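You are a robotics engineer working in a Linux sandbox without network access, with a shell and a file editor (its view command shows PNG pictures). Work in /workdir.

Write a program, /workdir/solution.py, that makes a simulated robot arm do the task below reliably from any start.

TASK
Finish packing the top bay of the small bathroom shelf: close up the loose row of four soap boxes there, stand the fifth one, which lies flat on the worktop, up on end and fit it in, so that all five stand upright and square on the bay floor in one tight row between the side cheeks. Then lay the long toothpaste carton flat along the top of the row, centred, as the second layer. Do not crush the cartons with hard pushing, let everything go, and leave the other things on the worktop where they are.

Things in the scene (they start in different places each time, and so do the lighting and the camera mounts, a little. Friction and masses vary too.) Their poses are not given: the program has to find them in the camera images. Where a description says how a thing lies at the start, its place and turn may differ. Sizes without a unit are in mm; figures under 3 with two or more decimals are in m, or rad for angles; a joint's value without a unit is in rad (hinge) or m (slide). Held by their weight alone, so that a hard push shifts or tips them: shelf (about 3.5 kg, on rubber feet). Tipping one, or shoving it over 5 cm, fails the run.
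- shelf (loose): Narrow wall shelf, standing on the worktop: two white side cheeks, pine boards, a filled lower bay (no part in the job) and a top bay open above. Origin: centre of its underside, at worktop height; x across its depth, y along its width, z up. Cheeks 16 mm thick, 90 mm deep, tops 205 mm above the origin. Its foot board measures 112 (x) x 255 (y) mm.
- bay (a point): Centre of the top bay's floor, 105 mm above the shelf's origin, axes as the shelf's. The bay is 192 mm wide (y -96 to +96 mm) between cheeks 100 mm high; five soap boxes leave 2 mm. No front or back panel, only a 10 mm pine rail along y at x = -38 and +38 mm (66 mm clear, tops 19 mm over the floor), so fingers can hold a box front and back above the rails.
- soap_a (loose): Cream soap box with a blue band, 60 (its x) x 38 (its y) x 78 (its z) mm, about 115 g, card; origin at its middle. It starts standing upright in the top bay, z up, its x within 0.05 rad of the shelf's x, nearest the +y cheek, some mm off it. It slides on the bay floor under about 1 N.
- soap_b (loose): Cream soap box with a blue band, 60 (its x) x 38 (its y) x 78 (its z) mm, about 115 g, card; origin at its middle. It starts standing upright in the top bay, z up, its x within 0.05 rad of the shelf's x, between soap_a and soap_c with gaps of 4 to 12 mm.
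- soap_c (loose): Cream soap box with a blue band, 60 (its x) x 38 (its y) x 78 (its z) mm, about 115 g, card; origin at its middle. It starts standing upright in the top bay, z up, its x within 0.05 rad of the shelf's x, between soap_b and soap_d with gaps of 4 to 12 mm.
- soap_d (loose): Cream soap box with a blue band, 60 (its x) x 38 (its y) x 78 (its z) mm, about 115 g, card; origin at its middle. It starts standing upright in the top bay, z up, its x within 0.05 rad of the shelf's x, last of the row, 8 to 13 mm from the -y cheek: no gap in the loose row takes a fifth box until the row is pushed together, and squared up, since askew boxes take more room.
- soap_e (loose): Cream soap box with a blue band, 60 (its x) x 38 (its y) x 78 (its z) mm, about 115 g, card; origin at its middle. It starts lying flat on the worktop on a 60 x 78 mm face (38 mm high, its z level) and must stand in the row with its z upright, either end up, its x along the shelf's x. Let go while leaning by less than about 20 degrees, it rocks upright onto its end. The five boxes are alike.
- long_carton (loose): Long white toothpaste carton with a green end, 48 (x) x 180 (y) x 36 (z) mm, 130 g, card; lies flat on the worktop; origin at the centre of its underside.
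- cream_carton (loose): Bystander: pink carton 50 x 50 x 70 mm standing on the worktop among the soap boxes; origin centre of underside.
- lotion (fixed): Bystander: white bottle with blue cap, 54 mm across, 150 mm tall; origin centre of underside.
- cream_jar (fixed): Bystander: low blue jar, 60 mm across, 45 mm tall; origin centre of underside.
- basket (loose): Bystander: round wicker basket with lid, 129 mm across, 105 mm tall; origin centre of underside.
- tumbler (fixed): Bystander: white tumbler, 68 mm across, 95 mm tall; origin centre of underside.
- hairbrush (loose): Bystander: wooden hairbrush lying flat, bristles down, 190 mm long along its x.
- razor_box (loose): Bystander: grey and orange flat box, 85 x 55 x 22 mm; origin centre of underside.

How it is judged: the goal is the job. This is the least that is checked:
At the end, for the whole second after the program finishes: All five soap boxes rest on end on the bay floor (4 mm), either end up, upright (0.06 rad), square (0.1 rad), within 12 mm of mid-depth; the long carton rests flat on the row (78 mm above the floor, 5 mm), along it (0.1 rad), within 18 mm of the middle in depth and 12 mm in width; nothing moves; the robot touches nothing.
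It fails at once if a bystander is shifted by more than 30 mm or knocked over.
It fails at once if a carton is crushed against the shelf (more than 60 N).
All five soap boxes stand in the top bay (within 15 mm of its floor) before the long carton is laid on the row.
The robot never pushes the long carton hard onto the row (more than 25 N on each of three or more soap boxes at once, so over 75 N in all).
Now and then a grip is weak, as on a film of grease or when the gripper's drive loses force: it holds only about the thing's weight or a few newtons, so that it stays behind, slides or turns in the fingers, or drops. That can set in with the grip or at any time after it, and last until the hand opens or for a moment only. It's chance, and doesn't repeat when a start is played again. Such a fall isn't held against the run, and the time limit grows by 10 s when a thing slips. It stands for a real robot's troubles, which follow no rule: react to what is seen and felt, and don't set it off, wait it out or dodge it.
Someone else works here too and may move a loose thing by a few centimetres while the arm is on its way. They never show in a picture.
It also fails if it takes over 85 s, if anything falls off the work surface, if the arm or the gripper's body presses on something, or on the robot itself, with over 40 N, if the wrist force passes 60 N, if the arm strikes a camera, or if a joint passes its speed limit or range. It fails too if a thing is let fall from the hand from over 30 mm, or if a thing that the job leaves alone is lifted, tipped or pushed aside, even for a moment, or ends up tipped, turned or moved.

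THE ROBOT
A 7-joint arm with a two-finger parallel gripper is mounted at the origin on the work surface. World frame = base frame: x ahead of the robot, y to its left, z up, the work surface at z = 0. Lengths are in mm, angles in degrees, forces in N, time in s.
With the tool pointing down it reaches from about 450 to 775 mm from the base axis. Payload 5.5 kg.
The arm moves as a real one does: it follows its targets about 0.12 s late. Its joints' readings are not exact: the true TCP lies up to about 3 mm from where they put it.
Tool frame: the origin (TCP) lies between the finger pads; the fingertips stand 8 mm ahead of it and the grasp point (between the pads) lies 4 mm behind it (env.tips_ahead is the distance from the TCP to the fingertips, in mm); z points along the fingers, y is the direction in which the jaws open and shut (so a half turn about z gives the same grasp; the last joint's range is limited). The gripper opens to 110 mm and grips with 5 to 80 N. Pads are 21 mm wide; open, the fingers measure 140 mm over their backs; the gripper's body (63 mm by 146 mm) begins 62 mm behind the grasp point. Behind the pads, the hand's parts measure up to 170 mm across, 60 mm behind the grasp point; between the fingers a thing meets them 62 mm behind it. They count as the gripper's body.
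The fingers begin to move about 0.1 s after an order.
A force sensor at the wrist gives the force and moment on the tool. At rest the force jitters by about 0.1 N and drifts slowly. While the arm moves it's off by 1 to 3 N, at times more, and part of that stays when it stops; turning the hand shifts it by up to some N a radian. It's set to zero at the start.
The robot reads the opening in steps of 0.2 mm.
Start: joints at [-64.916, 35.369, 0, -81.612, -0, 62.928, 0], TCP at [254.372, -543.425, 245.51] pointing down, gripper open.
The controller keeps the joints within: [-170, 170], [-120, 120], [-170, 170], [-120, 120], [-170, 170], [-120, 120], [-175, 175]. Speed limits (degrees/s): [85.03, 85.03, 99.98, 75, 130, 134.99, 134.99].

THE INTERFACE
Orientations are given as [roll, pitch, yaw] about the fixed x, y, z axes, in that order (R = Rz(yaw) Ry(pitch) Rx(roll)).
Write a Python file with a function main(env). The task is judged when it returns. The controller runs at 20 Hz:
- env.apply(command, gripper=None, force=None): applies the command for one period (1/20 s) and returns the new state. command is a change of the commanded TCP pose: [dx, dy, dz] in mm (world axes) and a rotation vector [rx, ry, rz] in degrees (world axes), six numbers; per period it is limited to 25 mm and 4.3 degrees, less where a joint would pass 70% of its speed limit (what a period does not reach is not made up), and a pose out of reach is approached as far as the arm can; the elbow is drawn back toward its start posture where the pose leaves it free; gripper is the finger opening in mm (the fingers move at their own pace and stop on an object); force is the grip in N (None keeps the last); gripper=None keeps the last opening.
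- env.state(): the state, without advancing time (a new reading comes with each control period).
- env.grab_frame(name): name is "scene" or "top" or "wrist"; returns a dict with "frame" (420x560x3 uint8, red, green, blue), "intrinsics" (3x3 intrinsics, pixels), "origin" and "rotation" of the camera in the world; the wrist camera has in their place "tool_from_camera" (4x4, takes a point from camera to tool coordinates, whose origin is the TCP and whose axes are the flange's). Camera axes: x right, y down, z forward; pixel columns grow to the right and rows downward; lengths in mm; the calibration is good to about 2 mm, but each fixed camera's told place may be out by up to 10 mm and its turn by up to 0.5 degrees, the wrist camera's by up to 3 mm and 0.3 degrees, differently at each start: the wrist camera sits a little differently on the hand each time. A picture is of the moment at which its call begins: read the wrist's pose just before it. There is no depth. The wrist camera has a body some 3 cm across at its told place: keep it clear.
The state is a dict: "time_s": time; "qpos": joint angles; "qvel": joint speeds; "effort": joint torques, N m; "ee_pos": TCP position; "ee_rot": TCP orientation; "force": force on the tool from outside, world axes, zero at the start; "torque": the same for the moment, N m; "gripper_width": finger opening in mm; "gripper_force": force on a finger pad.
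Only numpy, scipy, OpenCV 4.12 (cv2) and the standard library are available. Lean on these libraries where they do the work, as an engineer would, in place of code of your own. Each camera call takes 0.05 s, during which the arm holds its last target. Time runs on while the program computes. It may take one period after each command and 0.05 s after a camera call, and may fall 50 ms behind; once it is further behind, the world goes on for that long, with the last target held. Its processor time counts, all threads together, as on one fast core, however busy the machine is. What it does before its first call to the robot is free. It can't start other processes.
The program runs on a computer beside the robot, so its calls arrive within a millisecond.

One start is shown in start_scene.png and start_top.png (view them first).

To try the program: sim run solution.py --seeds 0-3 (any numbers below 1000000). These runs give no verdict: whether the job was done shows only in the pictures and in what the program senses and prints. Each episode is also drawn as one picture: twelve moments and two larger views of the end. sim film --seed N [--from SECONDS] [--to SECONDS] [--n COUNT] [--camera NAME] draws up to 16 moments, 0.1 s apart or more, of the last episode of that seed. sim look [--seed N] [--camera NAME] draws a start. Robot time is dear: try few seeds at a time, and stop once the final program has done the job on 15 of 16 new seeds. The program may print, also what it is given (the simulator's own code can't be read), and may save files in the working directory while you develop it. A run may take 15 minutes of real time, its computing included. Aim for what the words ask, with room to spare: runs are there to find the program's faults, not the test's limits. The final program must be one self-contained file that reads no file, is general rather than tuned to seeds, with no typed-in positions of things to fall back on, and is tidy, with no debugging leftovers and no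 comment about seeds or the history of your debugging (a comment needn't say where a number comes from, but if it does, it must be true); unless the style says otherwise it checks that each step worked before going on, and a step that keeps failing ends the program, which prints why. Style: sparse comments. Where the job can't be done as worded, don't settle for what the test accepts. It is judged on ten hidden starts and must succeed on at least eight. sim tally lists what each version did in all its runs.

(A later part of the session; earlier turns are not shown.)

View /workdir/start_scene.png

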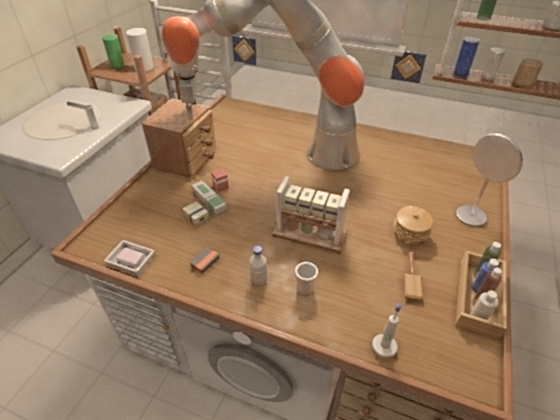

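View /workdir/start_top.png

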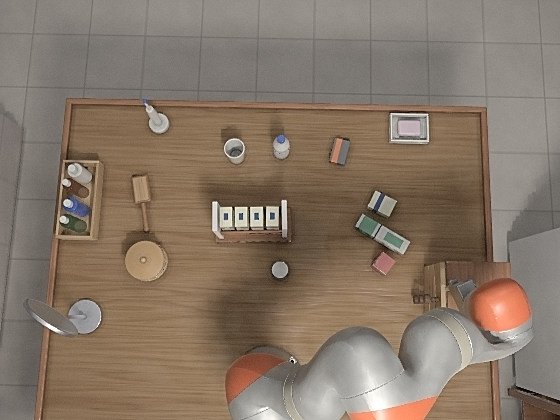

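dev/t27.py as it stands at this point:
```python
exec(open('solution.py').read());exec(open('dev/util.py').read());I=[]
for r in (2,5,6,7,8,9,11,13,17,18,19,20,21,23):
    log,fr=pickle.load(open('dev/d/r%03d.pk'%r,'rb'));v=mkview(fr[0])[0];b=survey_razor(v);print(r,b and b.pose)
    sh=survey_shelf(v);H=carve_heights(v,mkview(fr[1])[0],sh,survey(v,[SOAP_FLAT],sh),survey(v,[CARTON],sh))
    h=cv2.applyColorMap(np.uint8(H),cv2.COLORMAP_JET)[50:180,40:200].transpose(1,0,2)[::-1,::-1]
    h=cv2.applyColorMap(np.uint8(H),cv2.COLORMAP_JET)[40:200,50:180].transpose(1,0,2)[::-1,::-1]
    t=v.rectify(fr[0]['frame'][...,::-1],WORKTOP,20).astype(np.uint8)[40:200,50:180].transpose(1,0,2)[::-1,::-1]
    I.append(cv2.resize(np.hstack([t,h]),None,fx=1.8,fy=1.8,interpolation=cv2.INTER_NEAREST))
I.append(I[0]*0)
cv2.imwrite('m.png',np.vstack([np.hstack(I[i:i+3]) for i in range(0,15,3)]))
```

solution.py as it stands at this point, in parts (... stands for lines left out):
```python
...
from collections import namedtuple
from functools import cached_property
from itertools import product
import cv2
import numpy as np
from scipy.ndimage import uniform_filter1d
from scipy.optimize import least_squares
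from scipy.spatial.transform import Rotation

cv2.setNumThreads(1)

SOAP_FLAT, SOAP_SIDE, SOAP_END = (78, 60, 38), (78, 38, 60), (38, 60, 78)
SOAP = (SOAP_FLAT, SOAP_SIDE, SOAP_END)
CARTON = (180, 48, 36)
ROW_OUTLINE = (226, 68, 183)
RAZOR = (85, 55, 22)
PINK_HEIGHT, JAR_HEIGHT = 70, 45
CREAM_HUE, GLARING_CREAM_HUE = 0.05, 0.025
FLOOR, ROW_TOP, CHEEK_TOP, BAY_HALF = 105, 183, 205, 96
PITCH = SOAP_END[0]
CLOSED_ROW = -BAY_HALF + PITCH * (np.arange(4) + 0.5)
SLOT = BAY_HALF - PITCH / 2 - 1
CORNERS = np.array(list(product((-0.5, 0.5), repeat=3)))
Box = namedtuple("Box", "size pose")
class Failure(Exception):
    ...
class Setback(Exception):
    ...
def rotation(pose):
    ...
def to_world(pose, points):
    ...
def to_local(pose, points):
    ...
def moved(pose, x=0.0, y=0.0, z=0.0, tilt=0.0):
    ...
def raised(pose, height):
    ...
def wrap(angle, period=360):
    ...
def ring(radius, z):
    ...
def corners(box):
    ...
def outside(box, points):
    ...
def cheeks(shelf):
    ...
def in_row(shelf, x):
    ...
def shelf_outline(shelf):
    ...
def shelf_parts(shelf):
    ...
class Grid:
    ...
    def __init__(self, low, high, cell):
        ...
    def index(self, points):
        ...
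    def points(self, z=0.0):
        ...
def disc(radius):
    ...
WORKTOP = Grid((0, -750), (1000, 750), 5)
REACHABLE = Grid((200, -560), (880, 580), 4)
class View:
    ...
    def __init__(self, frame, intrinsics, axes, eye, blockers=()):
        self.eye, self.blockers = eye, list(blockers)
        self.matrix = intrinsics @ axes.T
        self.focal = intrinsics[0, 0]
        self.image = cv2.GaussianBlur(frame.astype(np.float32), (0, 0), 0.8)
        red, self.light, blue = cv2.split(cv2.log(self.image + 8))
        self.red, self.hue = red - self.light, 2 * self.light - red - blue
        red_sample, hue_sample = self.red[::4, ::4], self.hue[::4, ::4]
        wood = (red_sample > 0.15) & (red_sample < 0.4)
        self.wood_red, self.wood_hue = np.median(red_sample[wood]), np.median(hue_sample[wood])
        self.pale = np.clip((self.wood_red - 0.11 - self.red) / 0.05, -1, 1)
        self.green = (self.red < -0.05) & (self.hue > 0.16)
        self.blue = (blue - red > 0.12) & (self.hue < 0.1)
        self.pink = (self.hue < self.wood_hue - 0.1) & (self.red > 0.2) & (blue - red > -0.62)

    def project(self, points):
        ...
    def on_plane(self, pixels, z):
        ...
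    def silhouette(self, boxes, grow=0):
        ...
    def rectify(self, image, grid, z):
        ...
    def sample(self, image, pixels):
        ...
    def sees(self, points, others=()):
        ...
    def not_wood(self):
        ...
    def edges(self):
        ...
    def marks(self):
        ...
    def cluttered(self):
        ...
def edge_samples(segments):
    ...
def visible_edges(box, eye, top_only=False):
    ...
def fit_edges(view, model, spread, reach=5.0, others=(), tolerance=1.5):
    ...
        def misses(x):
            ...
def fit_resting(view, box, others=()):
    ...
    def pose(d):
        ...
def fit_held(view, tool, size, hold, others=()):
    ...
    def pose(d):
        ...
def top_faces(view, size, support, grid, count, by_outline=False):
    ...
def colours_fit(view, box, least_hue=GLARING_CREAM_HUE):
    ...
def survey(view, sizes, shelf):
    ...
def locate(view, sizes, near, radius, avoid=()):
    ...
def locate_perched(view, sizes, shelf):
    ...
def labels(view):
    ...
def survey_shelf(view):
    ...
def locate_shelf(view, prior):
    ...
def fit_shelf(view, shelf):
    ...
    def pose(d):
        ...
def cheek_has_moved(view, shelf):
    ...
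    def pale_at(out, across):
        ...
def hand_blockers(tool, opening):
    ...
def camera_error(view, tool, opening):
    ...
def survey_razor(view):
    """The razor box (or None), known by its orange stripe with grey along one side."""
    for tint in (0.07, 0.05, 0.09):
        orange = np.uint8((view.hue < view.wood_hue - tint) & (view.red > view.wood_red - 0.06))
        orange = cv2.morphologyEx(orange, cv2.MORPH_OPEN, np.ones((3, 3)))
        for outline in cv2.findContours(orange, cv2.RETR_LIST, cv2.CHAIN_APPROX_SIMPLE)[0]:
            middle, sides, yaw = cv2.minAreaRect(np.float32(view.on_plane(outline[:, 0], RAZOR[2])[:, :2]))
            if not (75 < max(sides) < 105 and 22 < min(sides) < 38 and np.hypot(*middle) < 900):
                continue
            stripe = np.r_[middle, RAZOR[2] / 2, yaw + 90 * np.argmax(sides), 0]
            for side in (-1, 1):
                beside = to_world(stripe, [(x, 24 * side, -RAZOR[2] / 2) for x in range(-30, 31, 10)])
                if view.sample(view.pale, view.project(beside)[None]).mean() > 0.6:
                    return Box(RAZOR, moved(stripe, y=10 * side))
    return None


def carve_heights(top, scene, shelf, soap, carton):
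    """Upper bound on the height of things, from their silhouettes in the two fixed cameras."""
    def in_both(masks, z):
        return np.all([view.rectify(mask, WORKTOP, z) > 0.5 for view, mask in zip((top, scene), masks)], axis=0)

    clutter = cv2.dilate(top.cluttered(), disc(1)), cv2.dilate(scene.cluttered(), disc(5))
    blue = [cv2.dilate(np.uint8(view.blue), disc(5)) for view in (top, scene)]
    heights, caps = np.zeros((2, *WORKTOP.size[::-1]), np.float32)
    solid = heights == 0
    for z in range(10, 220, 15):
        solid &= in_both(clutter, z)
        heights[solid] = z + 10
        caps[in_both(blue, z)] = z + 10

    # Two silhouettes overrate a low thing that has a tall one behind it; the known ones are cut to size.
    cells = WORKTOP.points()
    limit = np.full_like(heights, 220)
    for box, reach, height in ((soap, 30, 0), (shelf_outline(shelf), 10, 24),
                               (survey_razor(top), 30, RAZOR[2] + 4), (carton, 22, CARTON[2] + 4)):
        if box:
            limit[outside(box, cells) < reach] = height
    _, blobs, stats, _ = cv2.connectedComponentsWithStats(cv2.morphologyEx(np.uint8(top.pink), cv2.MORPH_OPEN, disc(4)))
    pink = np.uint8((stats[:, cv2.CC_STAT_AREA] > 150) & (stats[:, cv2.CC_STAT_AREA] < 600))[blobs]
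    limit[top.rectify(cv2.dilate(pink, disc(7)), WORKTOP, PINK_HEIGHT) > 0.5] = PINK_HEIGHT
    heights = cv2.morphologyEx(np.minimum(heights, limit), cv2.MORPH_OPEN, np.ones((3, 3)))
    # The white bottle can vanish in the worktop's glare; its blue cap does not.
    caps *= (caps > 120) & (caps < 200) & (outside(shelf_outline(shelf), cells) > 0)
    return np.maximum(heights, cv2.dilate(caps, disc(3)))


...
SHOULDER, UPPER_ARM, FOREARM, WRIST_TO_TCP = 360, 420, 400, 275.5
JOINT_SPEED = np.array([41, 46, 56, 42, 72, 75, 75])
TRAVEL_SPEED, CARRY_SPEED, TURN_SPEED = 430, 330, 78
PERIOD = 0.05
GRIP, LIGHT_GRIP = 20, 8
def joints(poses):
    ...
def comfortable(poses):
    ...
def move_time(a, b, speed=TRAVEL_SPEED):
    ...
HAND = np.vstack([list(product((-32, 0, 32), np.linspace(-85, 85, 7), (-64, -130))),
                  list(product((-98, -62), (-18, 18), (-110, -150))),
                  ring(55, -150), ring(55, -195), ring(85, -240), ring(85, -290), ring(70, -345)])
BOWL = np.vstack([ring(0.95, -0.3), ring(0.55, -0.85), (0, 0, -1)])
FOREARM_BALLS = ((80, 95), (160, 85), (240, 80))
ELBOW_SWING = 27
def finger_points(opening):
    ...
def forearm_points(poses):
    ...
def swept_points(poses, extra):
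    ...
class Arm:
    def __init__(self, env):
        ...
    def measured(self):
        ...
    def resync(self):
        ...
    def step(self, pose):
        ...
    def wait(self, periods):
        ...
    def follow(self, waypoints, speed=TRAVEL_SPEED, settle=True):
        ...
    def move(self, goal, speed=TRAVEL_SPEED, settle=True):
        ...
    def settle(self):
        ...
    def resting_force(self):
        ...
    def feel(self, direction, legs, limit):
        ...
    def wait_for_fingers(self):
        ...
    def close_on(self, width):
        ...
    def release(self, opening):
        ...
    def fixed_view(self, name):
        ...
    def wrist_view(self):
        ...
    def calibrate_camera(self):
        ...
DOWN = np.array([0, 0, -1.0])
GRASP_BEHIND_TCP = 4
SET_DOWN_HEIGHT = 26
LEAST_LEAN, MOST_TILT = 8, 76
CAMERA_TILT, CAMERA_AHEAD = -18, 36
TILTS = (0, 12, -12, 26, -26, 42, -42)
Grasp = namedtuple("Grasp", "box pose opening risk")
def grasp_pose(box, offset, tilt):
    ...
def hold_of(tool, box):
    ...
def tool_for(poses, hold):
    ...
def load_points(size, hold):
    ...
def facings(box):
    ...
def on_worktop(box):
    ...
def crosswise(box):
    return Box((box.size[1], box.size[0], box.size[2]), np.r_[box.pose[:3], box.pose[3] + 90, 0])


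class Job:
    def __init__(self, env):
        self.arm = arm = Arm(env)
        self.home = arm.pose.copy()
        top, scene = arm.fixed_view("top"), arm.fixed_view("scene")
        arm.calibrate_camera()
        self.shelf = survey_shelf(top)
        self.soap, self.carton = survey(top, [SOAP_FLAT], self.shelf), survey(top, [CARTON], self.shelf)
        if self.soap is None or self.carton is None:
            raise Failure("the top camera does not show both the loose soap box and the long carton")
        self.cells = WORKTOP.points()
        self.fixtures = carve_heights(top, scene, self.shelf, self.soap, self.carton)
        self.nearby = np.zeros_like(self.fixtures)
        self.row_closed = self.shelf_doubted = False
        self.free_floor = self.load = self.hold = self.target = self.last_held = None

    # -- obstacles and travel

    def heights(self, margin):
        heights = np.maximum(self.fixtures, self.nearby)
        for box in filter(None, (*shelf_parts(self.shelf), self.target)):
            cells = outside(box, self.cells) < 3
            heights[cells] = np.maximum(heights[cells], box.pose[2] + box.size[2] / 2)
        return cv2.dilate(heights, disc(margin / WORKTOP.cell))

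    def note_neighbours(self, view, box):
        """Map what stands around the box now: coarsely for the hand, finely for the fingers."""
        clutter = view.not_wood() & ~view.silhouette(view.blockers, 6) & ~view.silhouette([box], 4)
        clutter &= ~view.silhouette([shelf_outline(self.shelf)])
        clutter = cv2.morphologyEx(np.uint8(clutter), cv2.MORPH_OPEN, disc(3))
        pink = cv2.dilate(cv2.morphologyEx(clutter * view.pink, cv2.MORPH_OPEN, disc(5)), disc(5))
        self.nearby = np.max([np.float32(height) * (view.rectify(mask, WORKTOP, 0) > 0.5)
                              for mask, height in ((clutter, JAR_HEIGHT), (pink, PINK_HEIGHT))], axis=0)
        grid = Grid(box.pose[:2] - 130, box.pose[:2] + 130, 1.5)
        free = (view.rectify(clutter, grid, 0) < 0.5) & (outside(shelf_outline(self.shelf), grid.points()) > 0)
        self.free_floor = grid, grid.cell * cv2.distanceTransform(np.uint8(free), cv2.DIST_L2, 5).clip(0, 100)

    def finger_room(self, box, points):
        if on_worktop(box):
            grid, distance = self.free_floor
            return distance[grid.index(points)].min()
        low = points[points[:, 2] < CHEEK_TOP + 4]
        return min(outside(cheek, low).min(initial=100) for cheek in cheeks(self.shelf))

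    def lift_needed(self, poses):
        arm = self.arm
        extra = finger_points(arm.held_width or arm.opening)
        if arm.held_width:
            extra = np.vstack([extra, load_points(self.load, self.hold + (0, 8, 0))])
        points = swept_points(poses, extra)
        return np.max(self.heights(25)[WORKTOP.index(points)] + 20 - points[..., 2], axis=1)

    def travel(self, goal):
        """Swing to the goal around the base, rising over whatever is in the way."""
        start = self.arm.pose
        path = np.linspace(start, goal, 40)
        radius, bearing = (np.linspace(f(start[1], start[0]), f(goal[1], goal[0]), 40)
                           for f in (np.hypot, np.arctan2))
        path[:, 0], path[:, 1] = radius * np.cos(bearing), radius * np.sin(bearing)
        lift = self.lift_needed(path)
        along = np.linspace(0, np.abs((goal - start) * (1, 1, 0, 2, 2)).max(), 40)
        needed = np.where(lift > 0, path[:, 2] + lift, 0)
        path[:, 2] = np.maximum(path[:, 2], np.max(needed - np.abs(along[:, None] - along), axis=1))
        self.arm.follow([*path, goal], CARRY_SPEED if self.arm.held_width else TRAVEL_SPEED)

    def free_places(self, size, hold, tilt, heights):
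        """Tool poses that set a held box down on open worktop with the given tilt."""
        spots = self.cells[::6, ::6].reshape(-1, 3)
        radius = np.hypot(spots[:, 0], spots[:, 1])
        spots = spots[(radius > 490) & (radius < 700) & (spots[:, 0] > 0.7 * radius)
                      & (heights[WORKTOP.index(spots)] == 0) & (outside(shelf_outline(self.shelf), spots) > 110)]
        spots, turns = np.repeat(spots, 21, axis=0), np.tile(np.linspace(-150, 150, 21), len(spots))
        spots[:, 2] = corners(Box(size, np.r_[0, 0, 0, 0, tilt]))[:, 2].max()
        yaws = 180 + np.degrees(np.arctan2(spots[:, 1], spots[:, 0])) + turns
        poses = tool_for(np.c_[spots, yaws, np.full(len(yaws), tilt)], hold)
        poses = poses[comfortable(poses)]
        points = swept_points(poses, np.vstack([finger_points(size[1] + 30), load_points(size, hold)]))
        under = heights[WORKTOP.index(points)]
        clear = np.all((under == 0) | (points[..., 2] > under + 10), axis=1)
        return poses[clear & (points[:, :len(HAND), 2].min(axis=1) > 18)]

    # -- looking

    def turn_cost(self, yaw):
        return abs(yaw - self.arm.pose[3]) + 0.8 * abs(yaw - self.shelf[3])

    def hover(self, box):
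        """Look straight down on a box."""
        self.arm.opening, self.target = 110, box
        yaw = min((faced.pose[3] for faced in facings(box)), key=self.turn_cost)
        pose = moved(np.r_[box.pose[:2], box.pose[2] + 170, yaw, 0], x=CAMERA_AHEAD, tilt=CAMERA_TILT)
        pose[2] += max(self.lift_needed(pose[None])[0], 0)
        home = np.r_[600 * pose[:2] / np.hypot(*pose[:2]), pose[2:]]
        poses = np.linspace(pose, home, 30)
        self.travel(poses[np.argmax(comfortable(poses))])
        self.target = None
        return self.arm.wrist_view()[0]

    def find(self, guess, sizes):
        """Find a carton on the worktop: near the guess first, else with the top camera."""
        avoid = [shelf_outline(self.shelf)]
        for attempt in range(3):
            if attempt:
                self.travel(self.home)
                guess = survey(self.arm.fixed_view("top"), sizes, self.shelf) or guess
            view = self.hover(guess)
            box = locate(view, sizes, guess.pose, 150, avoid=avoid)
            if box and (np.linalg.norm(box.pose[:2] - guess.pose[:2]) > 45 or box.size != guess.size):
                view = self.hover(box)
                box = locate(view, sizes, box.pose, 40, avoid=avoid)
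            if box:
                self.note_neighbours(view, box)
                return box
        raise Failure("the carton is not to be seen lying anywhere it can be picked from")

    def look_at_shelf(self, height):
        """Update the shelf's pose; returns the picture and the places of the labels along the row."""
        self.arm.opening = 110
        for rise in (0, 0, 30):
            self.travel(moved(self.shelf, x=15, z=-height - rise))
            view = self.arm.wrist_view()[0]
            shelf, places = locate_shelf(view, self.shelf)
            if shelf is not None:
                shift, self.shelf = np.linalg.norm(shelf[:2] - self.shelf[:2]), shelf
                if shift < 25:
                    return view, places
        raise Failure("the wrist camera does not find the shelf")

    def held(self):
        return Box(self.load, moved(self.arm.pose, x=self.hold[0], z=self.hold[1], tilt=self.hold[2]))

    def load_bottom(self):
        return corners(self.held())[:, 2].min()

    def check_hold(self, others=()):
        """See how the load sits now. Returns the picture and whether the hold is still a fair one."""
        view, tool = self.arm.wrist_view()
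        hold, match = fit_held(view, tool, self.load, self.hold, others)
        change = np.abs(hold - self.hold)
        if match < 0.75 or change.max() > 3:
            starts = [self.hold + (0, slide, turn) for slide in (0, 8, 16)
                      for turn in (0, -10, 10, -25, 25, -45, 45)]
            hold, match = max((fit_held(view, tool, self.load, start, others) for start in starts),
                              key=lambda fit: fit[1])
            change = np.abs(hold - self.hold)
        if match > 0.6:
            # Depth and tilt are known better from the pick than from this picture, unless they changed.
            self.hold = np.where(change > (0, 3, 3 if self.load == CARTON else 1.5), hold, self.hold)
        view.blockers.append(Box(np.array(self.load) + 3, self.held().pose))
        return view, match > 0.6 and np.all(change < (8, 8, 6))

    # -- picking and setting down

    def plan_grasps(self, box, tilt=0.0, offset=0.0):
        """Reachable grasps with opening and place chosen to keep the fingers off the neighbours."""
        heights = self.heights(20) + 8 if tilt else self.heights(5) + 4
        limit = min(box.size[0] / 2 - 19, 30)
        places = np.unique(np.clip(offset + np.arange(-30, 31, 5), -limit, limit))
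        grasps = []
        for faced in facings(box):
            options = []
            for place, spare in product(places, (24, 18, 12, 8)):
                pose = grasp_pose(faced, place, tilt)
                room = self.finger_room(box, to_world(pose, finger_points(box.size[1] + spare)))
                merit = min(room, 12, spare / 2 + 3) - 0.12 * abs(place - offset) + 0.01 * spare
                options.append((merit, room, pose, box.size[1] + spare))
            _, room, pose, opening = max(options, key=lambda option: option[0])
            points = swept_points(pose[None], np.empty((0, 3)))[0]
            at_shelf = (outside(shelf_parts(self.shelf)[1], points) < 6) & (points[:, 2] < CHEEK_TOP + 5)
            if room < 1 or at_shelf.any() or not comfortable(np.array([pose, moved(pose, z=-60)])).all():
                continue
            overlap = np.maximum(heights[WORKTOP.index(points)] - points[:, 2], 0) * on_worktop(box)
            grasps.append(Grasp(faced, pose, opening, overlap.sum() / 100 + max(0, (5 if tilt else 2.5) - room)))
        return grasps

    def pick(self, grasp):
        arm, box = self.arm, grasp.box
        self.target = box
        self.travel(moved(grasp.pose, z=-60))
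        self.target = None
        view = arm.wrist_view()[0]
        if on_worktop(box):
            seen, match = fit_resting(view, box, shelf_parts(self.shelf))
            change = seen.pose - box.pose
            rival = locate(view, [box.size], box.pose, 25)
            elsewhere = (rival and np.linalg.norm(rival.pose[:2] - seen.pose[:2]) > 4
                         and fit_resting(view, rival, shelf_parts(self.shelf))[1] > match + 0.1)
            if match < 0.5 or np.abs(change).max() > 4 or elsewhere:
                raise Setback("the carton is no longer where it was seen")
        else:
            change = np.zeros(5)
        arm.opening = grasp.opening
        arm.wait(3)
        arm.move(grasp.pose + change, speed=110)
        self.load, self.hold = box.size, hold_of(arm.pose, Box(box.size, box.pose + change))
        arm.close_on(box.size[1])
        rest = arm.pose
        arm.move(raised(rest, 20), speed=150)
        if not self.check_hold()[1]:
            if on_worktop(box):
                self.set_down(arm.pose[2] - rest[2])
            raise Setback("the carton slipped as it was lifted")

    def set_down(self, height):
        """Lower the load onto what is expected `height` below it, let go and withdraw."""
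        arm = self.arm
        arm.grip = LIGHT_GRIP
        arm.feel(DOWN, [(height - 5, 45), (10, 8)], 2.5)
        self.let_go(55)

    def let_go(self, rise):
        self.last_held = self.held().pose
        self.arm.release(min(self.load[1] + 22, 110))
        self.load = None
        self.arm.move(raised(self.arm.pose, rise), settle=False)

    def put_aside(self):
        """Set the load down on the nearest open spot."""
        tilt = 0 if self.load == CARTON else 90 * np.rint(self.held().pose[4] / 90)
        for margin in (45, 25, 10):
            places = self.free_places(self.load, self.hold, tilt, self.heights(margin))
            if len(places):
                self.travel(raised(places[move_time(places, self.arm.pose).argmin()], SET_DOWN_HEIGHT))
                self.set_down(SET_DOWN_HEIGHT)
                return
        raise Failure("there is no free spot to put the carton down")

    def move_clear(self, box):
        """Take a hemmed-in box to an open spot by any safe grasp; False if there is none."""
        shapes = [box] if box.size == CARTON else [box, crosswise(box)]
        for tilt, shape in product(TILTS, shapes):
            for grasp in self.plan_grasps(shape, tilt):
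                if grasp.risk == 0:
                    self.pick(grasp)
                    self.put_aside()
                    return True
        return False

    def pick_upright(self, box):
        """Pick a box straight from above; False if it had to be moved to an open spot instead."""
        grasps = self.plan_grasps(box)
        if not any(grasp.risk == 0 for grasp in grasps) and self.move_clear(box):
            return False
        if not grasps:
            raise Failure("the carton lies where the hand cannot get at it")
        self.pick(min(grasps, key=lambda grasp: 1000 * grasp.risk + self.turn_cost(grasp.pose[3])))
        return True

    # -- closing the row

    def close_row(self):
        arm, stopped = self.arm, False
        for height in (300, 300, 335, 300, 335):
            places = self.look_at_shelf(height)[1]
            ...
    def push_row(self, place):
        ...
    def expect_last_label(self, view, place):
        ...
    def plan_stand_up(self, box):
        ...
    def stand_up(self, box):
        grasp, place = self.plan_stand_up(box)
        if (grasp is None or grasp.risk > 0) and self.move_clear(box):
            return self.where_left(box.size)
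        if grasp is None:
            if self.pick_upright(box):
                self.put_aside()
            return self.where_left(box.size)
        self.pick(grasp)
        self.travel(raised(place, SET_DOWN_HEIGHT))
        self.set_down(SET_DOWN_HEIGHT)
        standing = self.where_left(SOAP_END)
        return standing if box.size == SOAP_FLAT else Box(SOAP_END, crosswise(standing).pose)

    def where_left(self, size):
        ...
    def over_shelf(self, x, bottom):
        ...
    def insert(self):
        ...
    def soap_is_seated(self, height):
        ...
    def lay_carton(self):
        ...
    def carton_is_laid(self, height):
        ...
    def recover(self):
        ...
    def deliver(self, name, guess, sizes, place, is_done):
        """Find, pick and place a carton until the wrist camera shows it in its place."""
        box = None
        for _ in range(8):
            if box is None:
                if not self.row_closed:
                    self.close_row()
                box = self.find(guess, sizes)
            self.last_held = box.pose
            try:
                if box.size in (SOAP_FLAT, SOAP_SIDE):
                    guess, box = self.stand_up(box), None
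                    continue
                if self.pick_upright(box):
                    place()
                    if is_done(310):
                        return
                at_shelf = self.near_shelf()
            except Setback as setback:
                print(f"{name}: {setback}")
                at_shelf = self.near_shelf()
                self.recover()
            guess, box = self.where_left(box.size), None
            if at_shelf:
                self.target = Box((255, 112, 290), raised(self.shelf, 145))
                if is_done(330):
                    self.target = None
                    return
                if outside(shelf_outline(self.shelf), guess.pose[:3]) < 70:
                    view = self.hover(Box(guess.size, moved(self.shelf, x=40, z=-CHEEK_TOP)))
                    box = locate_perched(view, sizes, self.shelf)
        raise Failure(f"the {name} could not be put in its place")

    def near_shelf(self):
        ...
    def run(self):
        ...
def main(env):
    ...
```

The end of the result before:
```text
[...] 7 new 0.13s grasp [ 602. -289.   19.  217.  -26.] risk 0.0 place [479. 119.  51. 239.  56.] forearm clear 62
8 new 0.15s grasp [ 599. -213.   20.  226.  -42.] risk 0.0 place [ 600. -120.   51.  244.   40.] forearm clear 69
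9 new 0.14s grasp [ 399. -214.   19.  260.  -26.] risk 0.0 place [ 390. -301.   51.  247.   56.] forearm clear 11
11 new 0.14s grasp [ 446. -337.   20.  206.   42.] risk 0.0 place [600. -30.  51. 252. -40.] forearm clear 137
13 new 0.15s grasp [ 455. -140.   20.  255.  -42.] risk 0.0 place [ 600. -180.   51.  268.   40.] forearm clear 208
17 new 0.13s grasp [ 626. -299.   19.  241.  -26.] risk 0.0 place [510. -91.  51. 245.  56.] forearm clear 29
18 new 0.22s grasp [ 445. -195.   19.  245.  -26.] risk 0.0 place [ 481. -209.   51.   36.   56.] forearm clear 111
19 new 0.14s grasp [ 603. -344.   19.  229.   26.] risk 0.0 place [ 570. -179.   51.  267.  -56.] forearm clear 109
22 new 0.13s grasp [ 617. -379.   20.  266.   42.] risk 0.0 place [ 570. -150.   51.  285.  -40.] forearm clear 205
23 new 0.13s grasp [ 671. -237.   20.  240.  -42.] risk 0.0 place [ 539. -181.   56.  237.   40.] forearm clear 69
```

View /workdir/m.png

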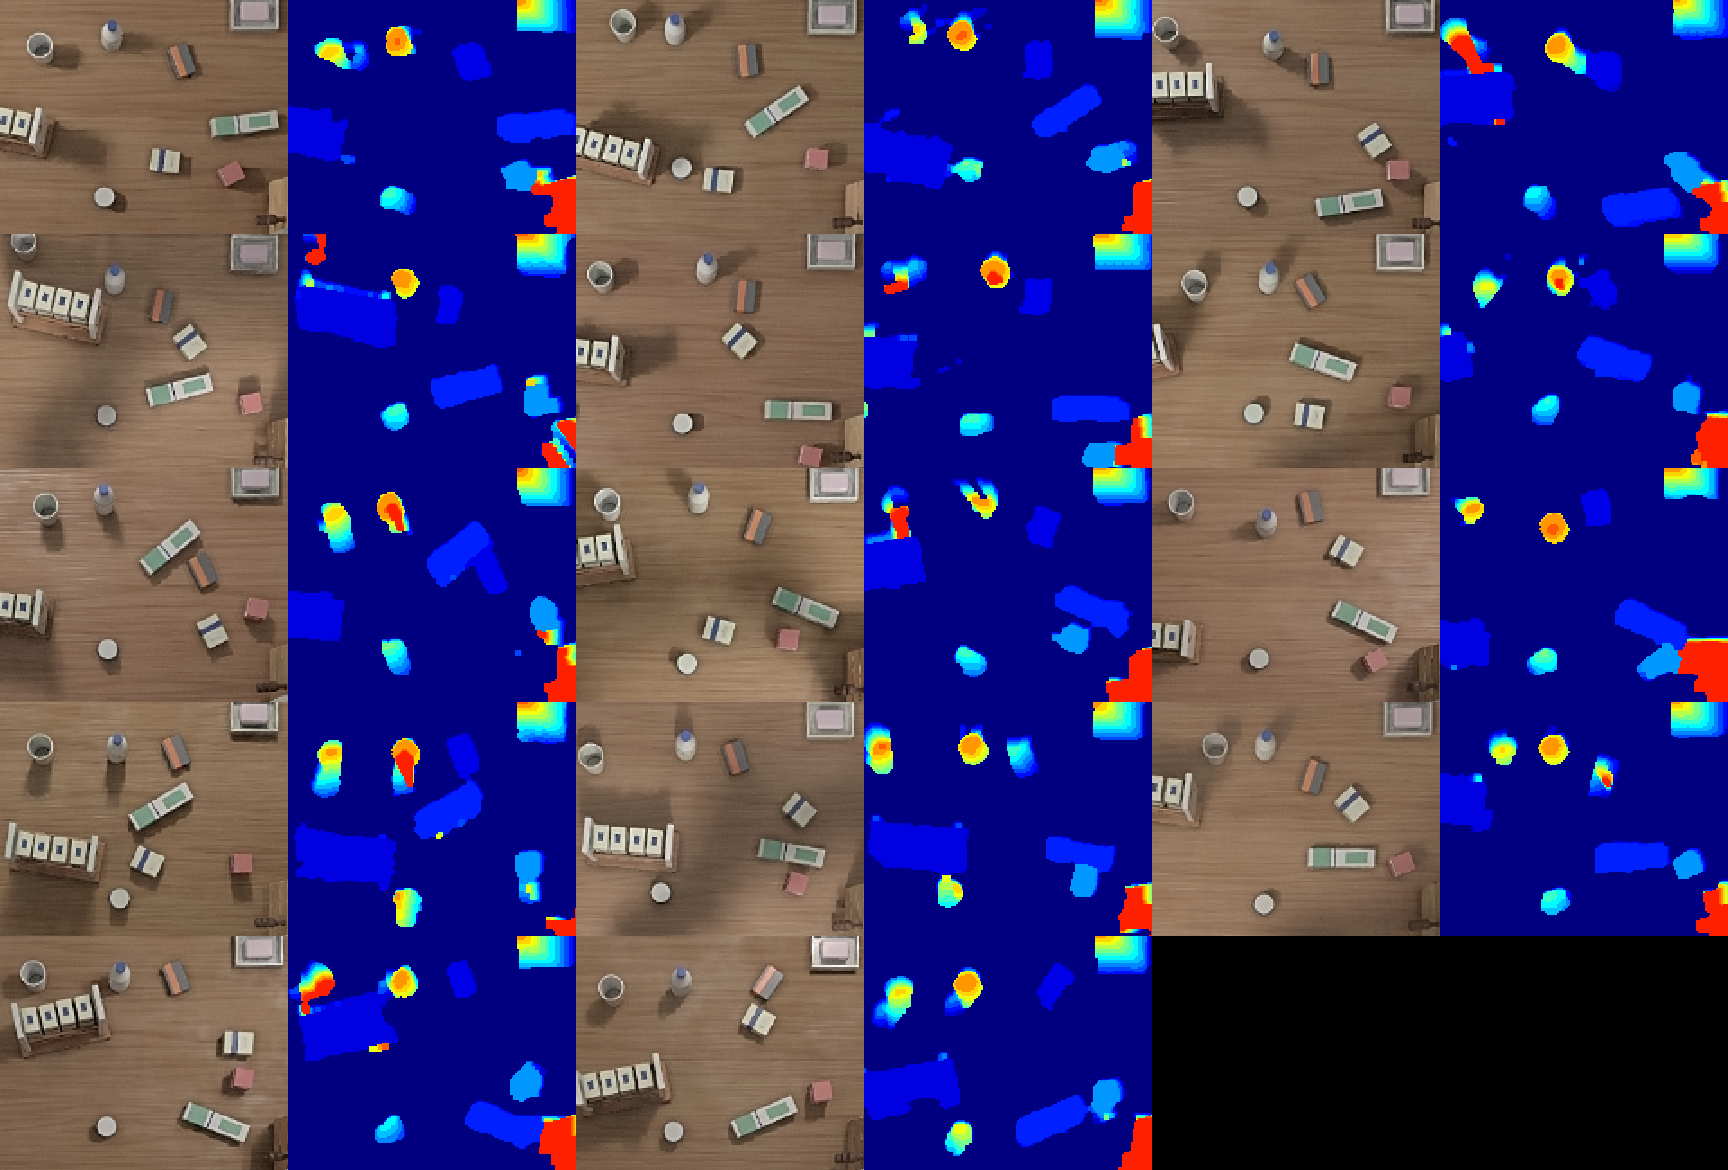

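```bash
cd /workdir && python3 - <<'E'
s=open('solution.py').read()
def rep(a,b):
    global s
    assert s.count(a)==1,a
    s=s.replace(a,b)
rep('''    for tint in (0.07, 0.05, 0.09):
        orange = np.uint8((view.hue < view.wood_hue - tint) & (view.red > view.wood_red - 0.06))
        orange = cv2.morphologyEx(orange, cv2.MORPH_OPEN, np.ones((3, 3)))
''','''    tint = view.red - view.wood_red - view.hue + view.wood_hue
    for least in (0.08, 0.06, 0.11):
        orange = cv2.morphologyEx(np.uint8(tint > least), cv2.MORPH_OPEN, np.ones((3, 3)))
''')
rep("22 < min(sides) < 38 and np.hypot(*middle) < 900):","16 < min(sides) < 38 and np.all(middle > REACHABLE.low)):")
rep("self.blue = (blue - red > 0.12) & (self.hue < 0.1)","self.blue = (blue - red > 0.06) & (self.hue < 0.1)")
rep('''    _, blobs, stats, _ = cv2.connectedComponentsWithStats(cv2.morphologyEx(np.uint8(top.pink), cv2.MORPH_OPEN, disc(4)))
''','''    pink = cv2.morphologyEx(np.uint8(top.pink), cv2.MORPH_OPEN, disc(4))
    _, blobs, stats, _ = cv2.connectedComponentsWithStats(pink)
''')
open('solution.py','w').write(s)
E
python3 dev/t27.py
cat > dev/t28.py <<'E'
exec(open('solution.py').read());exec(open('dev/util.py').read())
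def env_of(fr):
    class E:
        k=0
        def state(s): return fr[0]['state']
        def grab_frame(s,n): s.k+=1;return fr[s.k-1]
    return E()
rng=np.random.default_rng(0);T=[]
for r in (2,5,6,7,8,9,11,13,17,18,19,20,21,23):
    log,fr=pickle.load(open('dev/d/r%03d.pk'%r,'rb'));J=Job(env_of(fr));out=[]
    H=J.heights(0);pts=J.cells[H>30]
    while len(out)<12:
        box=Box(SOAP_FLAT,np.r_[rng.uniform(390,690),rng.uniform(-400,-120),19,rng.uniform(0,180),0])
        if outside(box,pts).min()<8 or np.hypot(*box.pose[:2])>745:continue
        grid=Grid(box.pose[:2]-130,box.pose[:2]+130,1.5)
        free=cv2.erode(np.uint8(H>0),disc(2))[WORKTOP.index(grid.points())]==0
        J.free_floor=grid,1.5*cv2.distanceTransform(np.uint8(free),cv2.DIST_L2,5).clip(0,100)
        J.arm.pose=np.r_[box.pose[:2],190,min((f.pose[3] for f in facings(box)),key=lambda y:abs(y-270)),-18]
        t=time.process_time();g,p=J.plan_stand_up(box);T.append(time.process_time()-t)
        if g is not None and g.risk==0: out.append('ok%d'%abs(p[4]));continue
        mc=any(x.risk==0 for tl,sh in product(TILTS,[box,crosswise(box)]) for x in J.plan_grasps(sh,tl))
        out.append('CLEAR' if mc else 'risky' if g else 'fallback' if J.plan_grasps(box) else 'FAIL')
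    print(r,*out)
print(np.mean(T),np.max(T))
E
python3 dev/t28.py
```

View /workdir/m.png

```text
2 [ 728.7  -259.27   11.     17.66    0.  ]
5 [ 728.67 -226.37   11.      6.38    0.  ]
6 [ 704.65 -213.09   11.      0.16    0.  ]
7 [ 697.08 -198.17   11.    169.55    0.  ]
8 [ 724.59 -220.12   11.    174.3     0.  ]
9 [ 738.08 -191.31   11.     30.53    0.  ]
11 [ 607.53 -317.9    11.     26.43    0.  ]
13 [ 734.33 -253.9    11.    162.11    0.  ]
17 [ 790.2  -192.     11.     12.33    0.  ]
18 [ 757.66 -239.38   11.     23.55    0.  ]
19 [ 743.76 -194.21   11.     17.67    0.  ]
20 [ 689.41 -197.09   11.    162.82    0.  ]
21 [ 781.29 -240.25   11.     21.74    0.  ]
23 [ 769.98 -280.12   11.    150.27    0.  ]
2 ok40 ok40 ok76 ok70 ok56 ok76 ok70 ok70 ok56 ok70 ok40 ok56
5 ok56 CLEAR ok40 ok56 ok56 CLEAR ok70 ok70 ok40 ok40 ok56 ok56
6 ok76 ok40 ok70 ok40 ok56 ok40 ok40 ok40 ok56 ok76 ok70 CLEAR
7 ok56 ok40 ok56 ok56 fallback ok56 ok56 CLEAR ok40 ok40 CLEAR ok56
8 ok56 ok56 ok70 ok56 ok40 ok40 ok70 ok40 ok40 ok70 ok70 ok40
9 ok56 ok56 CLEAR CLEAR ok70 ok70 ok56 ok70 ok56 ok70 ok70 ok56
11 ok70 CLEAR CLEAR ok70 ok56 ok70 ok56 CLEAR ok56 CLEAR ok56 CLEAR
13 ok56 ok56 ok76 ok56 ok40 ok70 ok70 ok56 ok40 CLEAR ok40 CLEAR
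17 ok70 ok40 ok56 CLEAR ok70 ok56 ok56 ok56 ok40 ok56 ok56 ok40
18 CLEAR ok56 ok56 ok40 CLEAR ok40 CLEAR CLEAR CLEAR CLEAR ok56 ok56
19 ok56 ok40 ok56 ok70 ok56 ok56 ok56 ok40 ok70 ok56 ok70 ok40
20 ok40 ok56 ok70 ok76 CLEAR ok40 ok70 ok70 ok56 ok40 ok40 ok56
21 ok40 CLEAR ok56 ok56 ok40 ok40 CLEAR ok40 ok56 ok40 ok40 ok56
23 ok70 ok56 ok76 ok56 ok40 ok76 ok40 ok56 ok40 ok76 ok56 ok40
0.14672838573809516 0.2814352590000002
```

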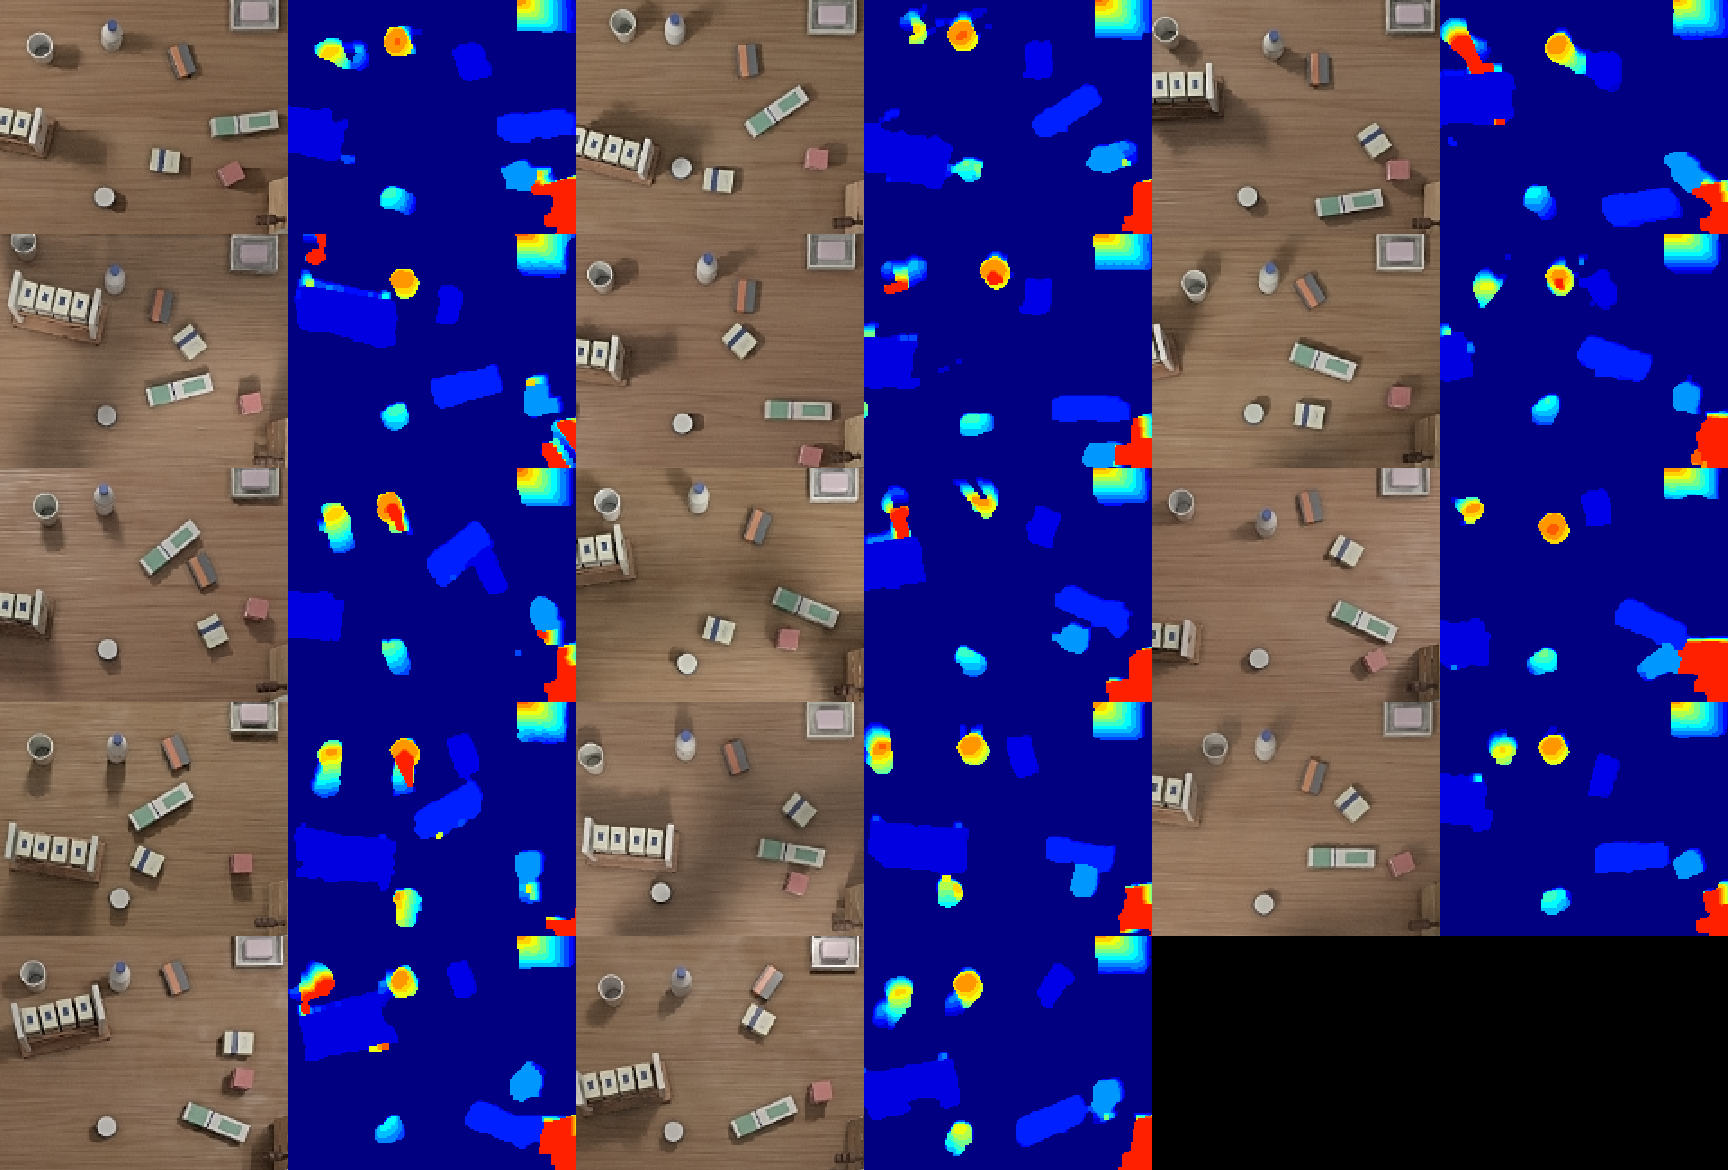

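```bash
cd /workdir && cat > dev/t29.py <<'E'
exec(open('solution.py').read());exec(open('dev/util.py').read())
def env_of(fr):
    class E:
        k=0
        def state(s): return fr[0]['state']
        def grab_frame(s,n): s.k+=1;return fr[s.k-1]
    return E()
class Dry(Job):
    def pick(s,g): s.arm.pose=raised(g.pose,20);s.load,s.hold=g.box.size,hold_of(g.pose,g.box);s.trace.append('p%d'%g.pose[4]+('!' if g.risk else ''))
    def travel(s,goal): s.arm.pose=goal
    def set_down(s,h): s.last_held=s.held().pose;s.trace.append('(%d,%d,%d)'%(*s.last_held[:2],wrap(s.last_held[3]-np.degrees(np.arctan2(s.last_held[1],s.last_held[0])),180)))
rng=np.random.default_rng(1);N=[]
for r in (2,5,6,7,8,9,11,13,17,18,19,20,21,23):
    log,fr=pickle.load(open('dev/d/r%03d.pk'%r,'rb'));J=Dry(env_of(fr));n=0
    H=J.heights(0);pts=J.cells[H>30]
    while n<14:
        box=Box(SOAP_FLAT,np.r_[rng.uniform(390,690),rng.uniform(-400,-120),19,rng.uniform(0,180),0])
        if outside(box,pts).min()<8 or np.hypot(*box.pose[:2])>745:continue
        n+=1;J.trace=['(%d,%d,%d)'%(*box.pose[:2],wrap(box.pose[3]-np.degrees(np.arctan2(box.pose[1],box.pose[0])),180))]
        for k in range(5):
            grid=Grid(box.pose[:2]-130,box.pose[:2]+130,1.5)
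            free=cv2.erode(np.uint8(H>0),disc(2))[WORKTOP.index(grid.points())]==0
            J.free_floor=grid,1.5*cv2.distanceTransform(np.uint8(free),cv2.DIST_L2,5).clip(0,100)
            J.arm.pose=np.r_[box.pose[:2],190,min((f.pose[3] for f in facings(box)),key=lambda y:abs(y-270)),-18]
            if box.size==SOAP_END:
                if not any(g.risk==0 for g in J.plan_grasps(box)): J.trace.append('REGRASP RISKY');k=max(k,2)
                break
            try: box=J.stand_up(box)
            except Failure as e: J.trace.append(str(e));k=9;break
        N.append(k)
        if k>1: print(r,k,*J.trace)
print(np.bincount(N))
E
python3 dev/t29.py
```

```text
5 4 (411,-327,-4) p0 (420,-270,0) p0 (420,-270,0) p0 (420,-270,0) p0 (420,-270,0) p0 (420,-270,0)
7 2 (400,-347,-17) p0 (480,120,75) p-26 (480,240,60)
7 4 (403,-351,75) p0 (480,120,30) p0 (480,120,30) p0 (480,120,30) p0 (480,120,30) p0 (480,120,30)
7 2 (676,-176,-44) p0! (510,150,-60) p26 (570,-150,60)
7 2 (643,-137,16) p0 (480,120,45) p26 (570,-150,60)
7 2 (637,-382,47) p0 (480,150,30) p26 (570,-150,60)
7 4 (678,-189,76) p0 (480,180,-75) p0 (480,180,-75) p0 (480,180,-75) p0 (480,180,-75) p0 (480,180,-75)
7 4 (632,-179,0) p0 (480,120,15) p0 (480,120,15) p0 (480,120,15) p0 (480,120,15) p0 (480,120,15)
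8 2 (679,-271,-7) p0 (600,-360,75) p42 (600,-90,-90)
9 2 (673,-172,10) p0 (600,-30,15) p12 (570,0,-75)
9 2 (439,-143,46) p0 (570,0,-75) p-42 (570,-60,75)
9 2 (476,-130,62) p0 (570,0,-30) p-26 (570,60,-90)
17 2 (411,-225,-15) p0 (480,-120,-30) p0 (600,120,75)
18 4 (432,-233,-4) p0 (420,-270,15) p0 (420,-270,15) p0 (420,-270,15) p0 (420,-270,15) p0 (420,-270,15)
18 4 (448,-144,12) p0 (420,-270,15) p0 (420,-270,15) p0 (420,-270,15) p0 (420,-270,15) p0 (420,-270,15)
18 4 (436,-127,0) p0! (420,-270,15) p0 (420,-270,15) p0 (420,-270,15) p0 (420,-270,15) p0 (420,-270,15)
18 2 (434,-127,64) p0! (450,-270,45) p-26 (480,-210,60)
18 2 (392,-308,25) p0 (390,-300,-60) p26 (480,-270,-60)
18 4 (482,-302,66) p0 (450,-270,60) p0 (450,-270,60) p0 (450,-270,60) p0 (450,-270,60) p0 (450,-270,60)
18 2 (469,-129,86) p0 (450,-240,-90) p-26 (480,-210,60)
18 4 (453,-281,-18) p0 (420,-270,-30) p0 (420,-270,-30) p0 (420,-270,-30) p0 (420,-270,-30) p0 (420,-270,-30)
18 2 (592,-382,3) p0 (570,-390,45) p-26 (480,-210,60)
18 2 (540,-378,23) p0 (570,-390,45) p-26 (480,-210,60)
18 2 (571,-339,-23) p-26 (450,-210,-45) REGRASP RISKY
19 2 (391,-256,-16) p0 (480,-150,-45) p26 (630,-120,-90)
19 2 (668,-159,68) p0 (600,-180,0) p12 (630,-120,-75)
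20 2 (685,-254,6) p0 (600,-60,45) p0 (570,-60,-75)
20 9 (686,-233,-57) the carton lies where the hand cannot get at it
20 2 (687,-152,12) p0 (600,-60,-45) p12 (570,0,-90)
20 2 (626,-168,67) p0 (600,-90,-30) p12 (570,0,-75)
20 2 (403,-133,55) p0 (510,-30,-60) p-42 (630,-300,-60)
[  0 165  21   0   9   0   0   0   0   1]
```

```bash
cd /workdir && python3 - <<'E'
s=open('solution.py').read()
def rep(a,b):
    global s
    assert s.count(a)==1,a
    s=s.replace(a,b)
a=s.index("    def put_aside(self):");b=s.index("    # -- closing the row")
s=s[:a]+'''    def put_aside(self, to_stand_up=False):
        """Set the load down on the nearest open spot, or on one from which it can be stood up."""
        tilt = 0 if self.load == CARTON else 90 * np.rint(self.held().pose[4] / 90)
        for margin in (45, 25, 10):
            places = self.free_places(self.load, self.hold, tilt, self.heights(margin))
            places = places[np.argsort(move_time(places, self.arm.pose))]
            if to_stand_up:
                places = self.places_to_stand_up_from(places)
            for place in places:
                self.travel(raised(place, SET_DOWN_HEIGHT))
                return self.set_down(SET_DOWN_HEIGHT)
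        raise Failure("there is no free spot to put the carton down")

    def places_to_stand_up_from(self, places):
        """Tries a spread of the places at which the box would lie across the arm's direction."""
        self.free_floor = None
        turn = np.abs(wrap(places[:, 3] - np.degrees(np.arctan2(places[:, 1], places[:, 0])), 180))
        places = places[turn > 50 if self.load in SOAP else turn < 40]
        for k in np.unique(np.geomspace(1, max(len(places), 1), 8).astype(int))[:len(places)]:
            box = Box(self.load, moved(places[k - 1], x=self.hold[0], z=self.hold[1], tilt=self.hold[2]))
            grasp = self.plan_stand_up(box if box.size in SOAP else crosswise(box))[0]
            if grasp and grasp.risk == 0:
                yield places[k - 1]

    def move_clear(self, box, must):
        """Take a hemmed-in box to an open spot; False if no grasp is quite safe and it need not be moved."""
        shapes = [box] if box.size == CARTON else [box, crosswise(box)]
        grasps = [grasp for tilt, shape in product(TILTS, shapes) for grasp in self.plan_grasps(shape, tilt)
                  if grasp.risk == 0 or (must and tilt == 0)]
        if grasps:
            self.pick(min(grasps, key=lambda grasp: grasp.risk))
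            self.put_aside(to_stand_up=box.size in LYING)
        elif must:
            raise Failure("the carton lies where the hand cannot get at it")
        return bool(grasps)

    def pick_upright(self, box):
        """Pick a box straight from above; False if it had to be moved to an open spot instead."""
        grasps = self.plan_grasps(box)
        if not any(grasp.risk == 0 for grasp in grasps) and self.move_clear(box, must=not grasps):
            return False
        self.pick(min(grasps, key=lambda grasp: 1000 * grasp.risk + self.turn_cost(grasp.pose[3])))
        return True

'''+s[b:]
rep('''self.move_clear(box):
            return self.where_left(box.size)
        if grasp is None:
            if self.pick_upright(box):
                self.put_aside()
            return self.where_left(box.size)
''','''self.move_clear(box, must=grasp is None):
            return self.where_left(box.size)
''')
rep("SOAP = (SOAP_FLAT, SOAP_SIDE, SOAP_END)\n","SOAP, LYING = (SOAP_FLAT, SOAP_SIDE, SOAP_END), (SOAP_FLAT, SOAP_SIDE)\n")
rep("if box.size in (SOAP_FLAT, SOAP_SIDE):","if box.size in LYING:")
rep('''        if on_worktop(box):
            grid, distance = self.free_floor
''','''        if on_worktop(box) and self.free_floor:
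            grid, distance = self.free_floor
''')
open('solution.py','w').write(s)
t=open('dev/t29.py').read()
t=t.replace("try: box=J.stand_up(box)","try:\n                t0=time.process_time();box=J.stand_up(box);T.append(time.process_time()-t0)\n                if J.load not in SOAP: box=Box(box.size,box.pose+(0,0,0,90,0))").replace("N=[]","N=[];T=[]")+"print(np.percentile(T,[50,90,100]))\n"
open('dev/t29.py','w').write(t)
E
python3 dev/t29.py
```

```text
5 2 (411,-327,-4) p0 (600,-120,-60) p12 (600,0,-75)
7 2 (400,-347,-17) p0 (480,120,75) p-26 (480,240,60)
7 2 (403,-351,75) p0 (480,120,60) p-26 (480,240,60)
7 2 (676,-176,-44) p0! (480,180,-60) p26 (570,-150,60)
7 2 (643,-137,16) p0 (480,120,60) p-26 (480,240,60)
7 2 (637,-382,47) p0 (480,150,75) p-42 (480,120,60)
7 2 (678,-189,76) p0 (480,180,-15) p-26 (480,240,60)
7 2 (632,-179,0) p0 (480,120,-60) p42 (630,-300,-75)
8 2 (679,-271,-7) p0 (570,-240,30) p-42 (600,-180,-75)
9 2 (673,-172,10) p0 (570,-30,60) p26 (570,60,-90)
9 2 (439,-143,46) p0 (570,0,-30) p26 (570,60,-90)
9 2 (476,-130,62) p0 (570,0,-30) p26 (570,60,-90)
17 2 (411,-225,-15) p0 (540,-150,-60) p12 (510,0,-75)
18 2 (432,-233,-4) p0 (450,-270,-60) p-26 (480,-210,60)
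18 2 (448,-144,12) p0 (450,-270,-60) p-26 (480,-210,60)
18 2 (436,-127,0) p0! (450,-270,-60) p-26 (480,-210,60)
18 2 (434,-127,64) p0! (420,-270,-30) p-26 (480,-210,60)
18 2 (392,-308,25) p0 (420,-270,-30) p-26 (480,-210,60)
18 2 (482,-302,66) p0 (450,-240,75) p-26 (480,-210,60)
18 2 (469,-129,86) p0 (450,-240,-90) p-26 (480,-210,60)
18 2 (453,-281,-18) p0 (450,-270,-60) p-26 (480,-210,60)
18 2 (592,-382,3) p0 (450,-270,-60) p-26 (480,-210,60)
18 2 (540,-378,23) p0 (420,-270,-75) p-26 (480,-210,60)
18 2 (571,-339,-23) p-26 (450,-210,-45) REGRASP RISKY
19 2 (391,-256,-16) p0 (540,-150,-60) p-26 (510,-150,-45)
19 2 (668,-159,68) p0 (600,-180,0) p-42 (570,-210,-90)
20 2 (685,-254,6) p0 (600,-90,-30) p-42 (540,-120,60)
20 9 (686,-233,-57) the carton lies where the hand cannot get at it
20 2 (687,-152,12) p0 (600,-90,-30) p-42 (540,-120,60)
20 2 (626,-168,67) p0 (600,-90,-30) p-42 (540,-120,60)
20 2 (403,-133,55) p0 (510,-30,-30) p0 (570,-60,-75)
[  0 165  30   0   0   0   0   0   0   1]
[0.16 0.51 1.4 ]
```

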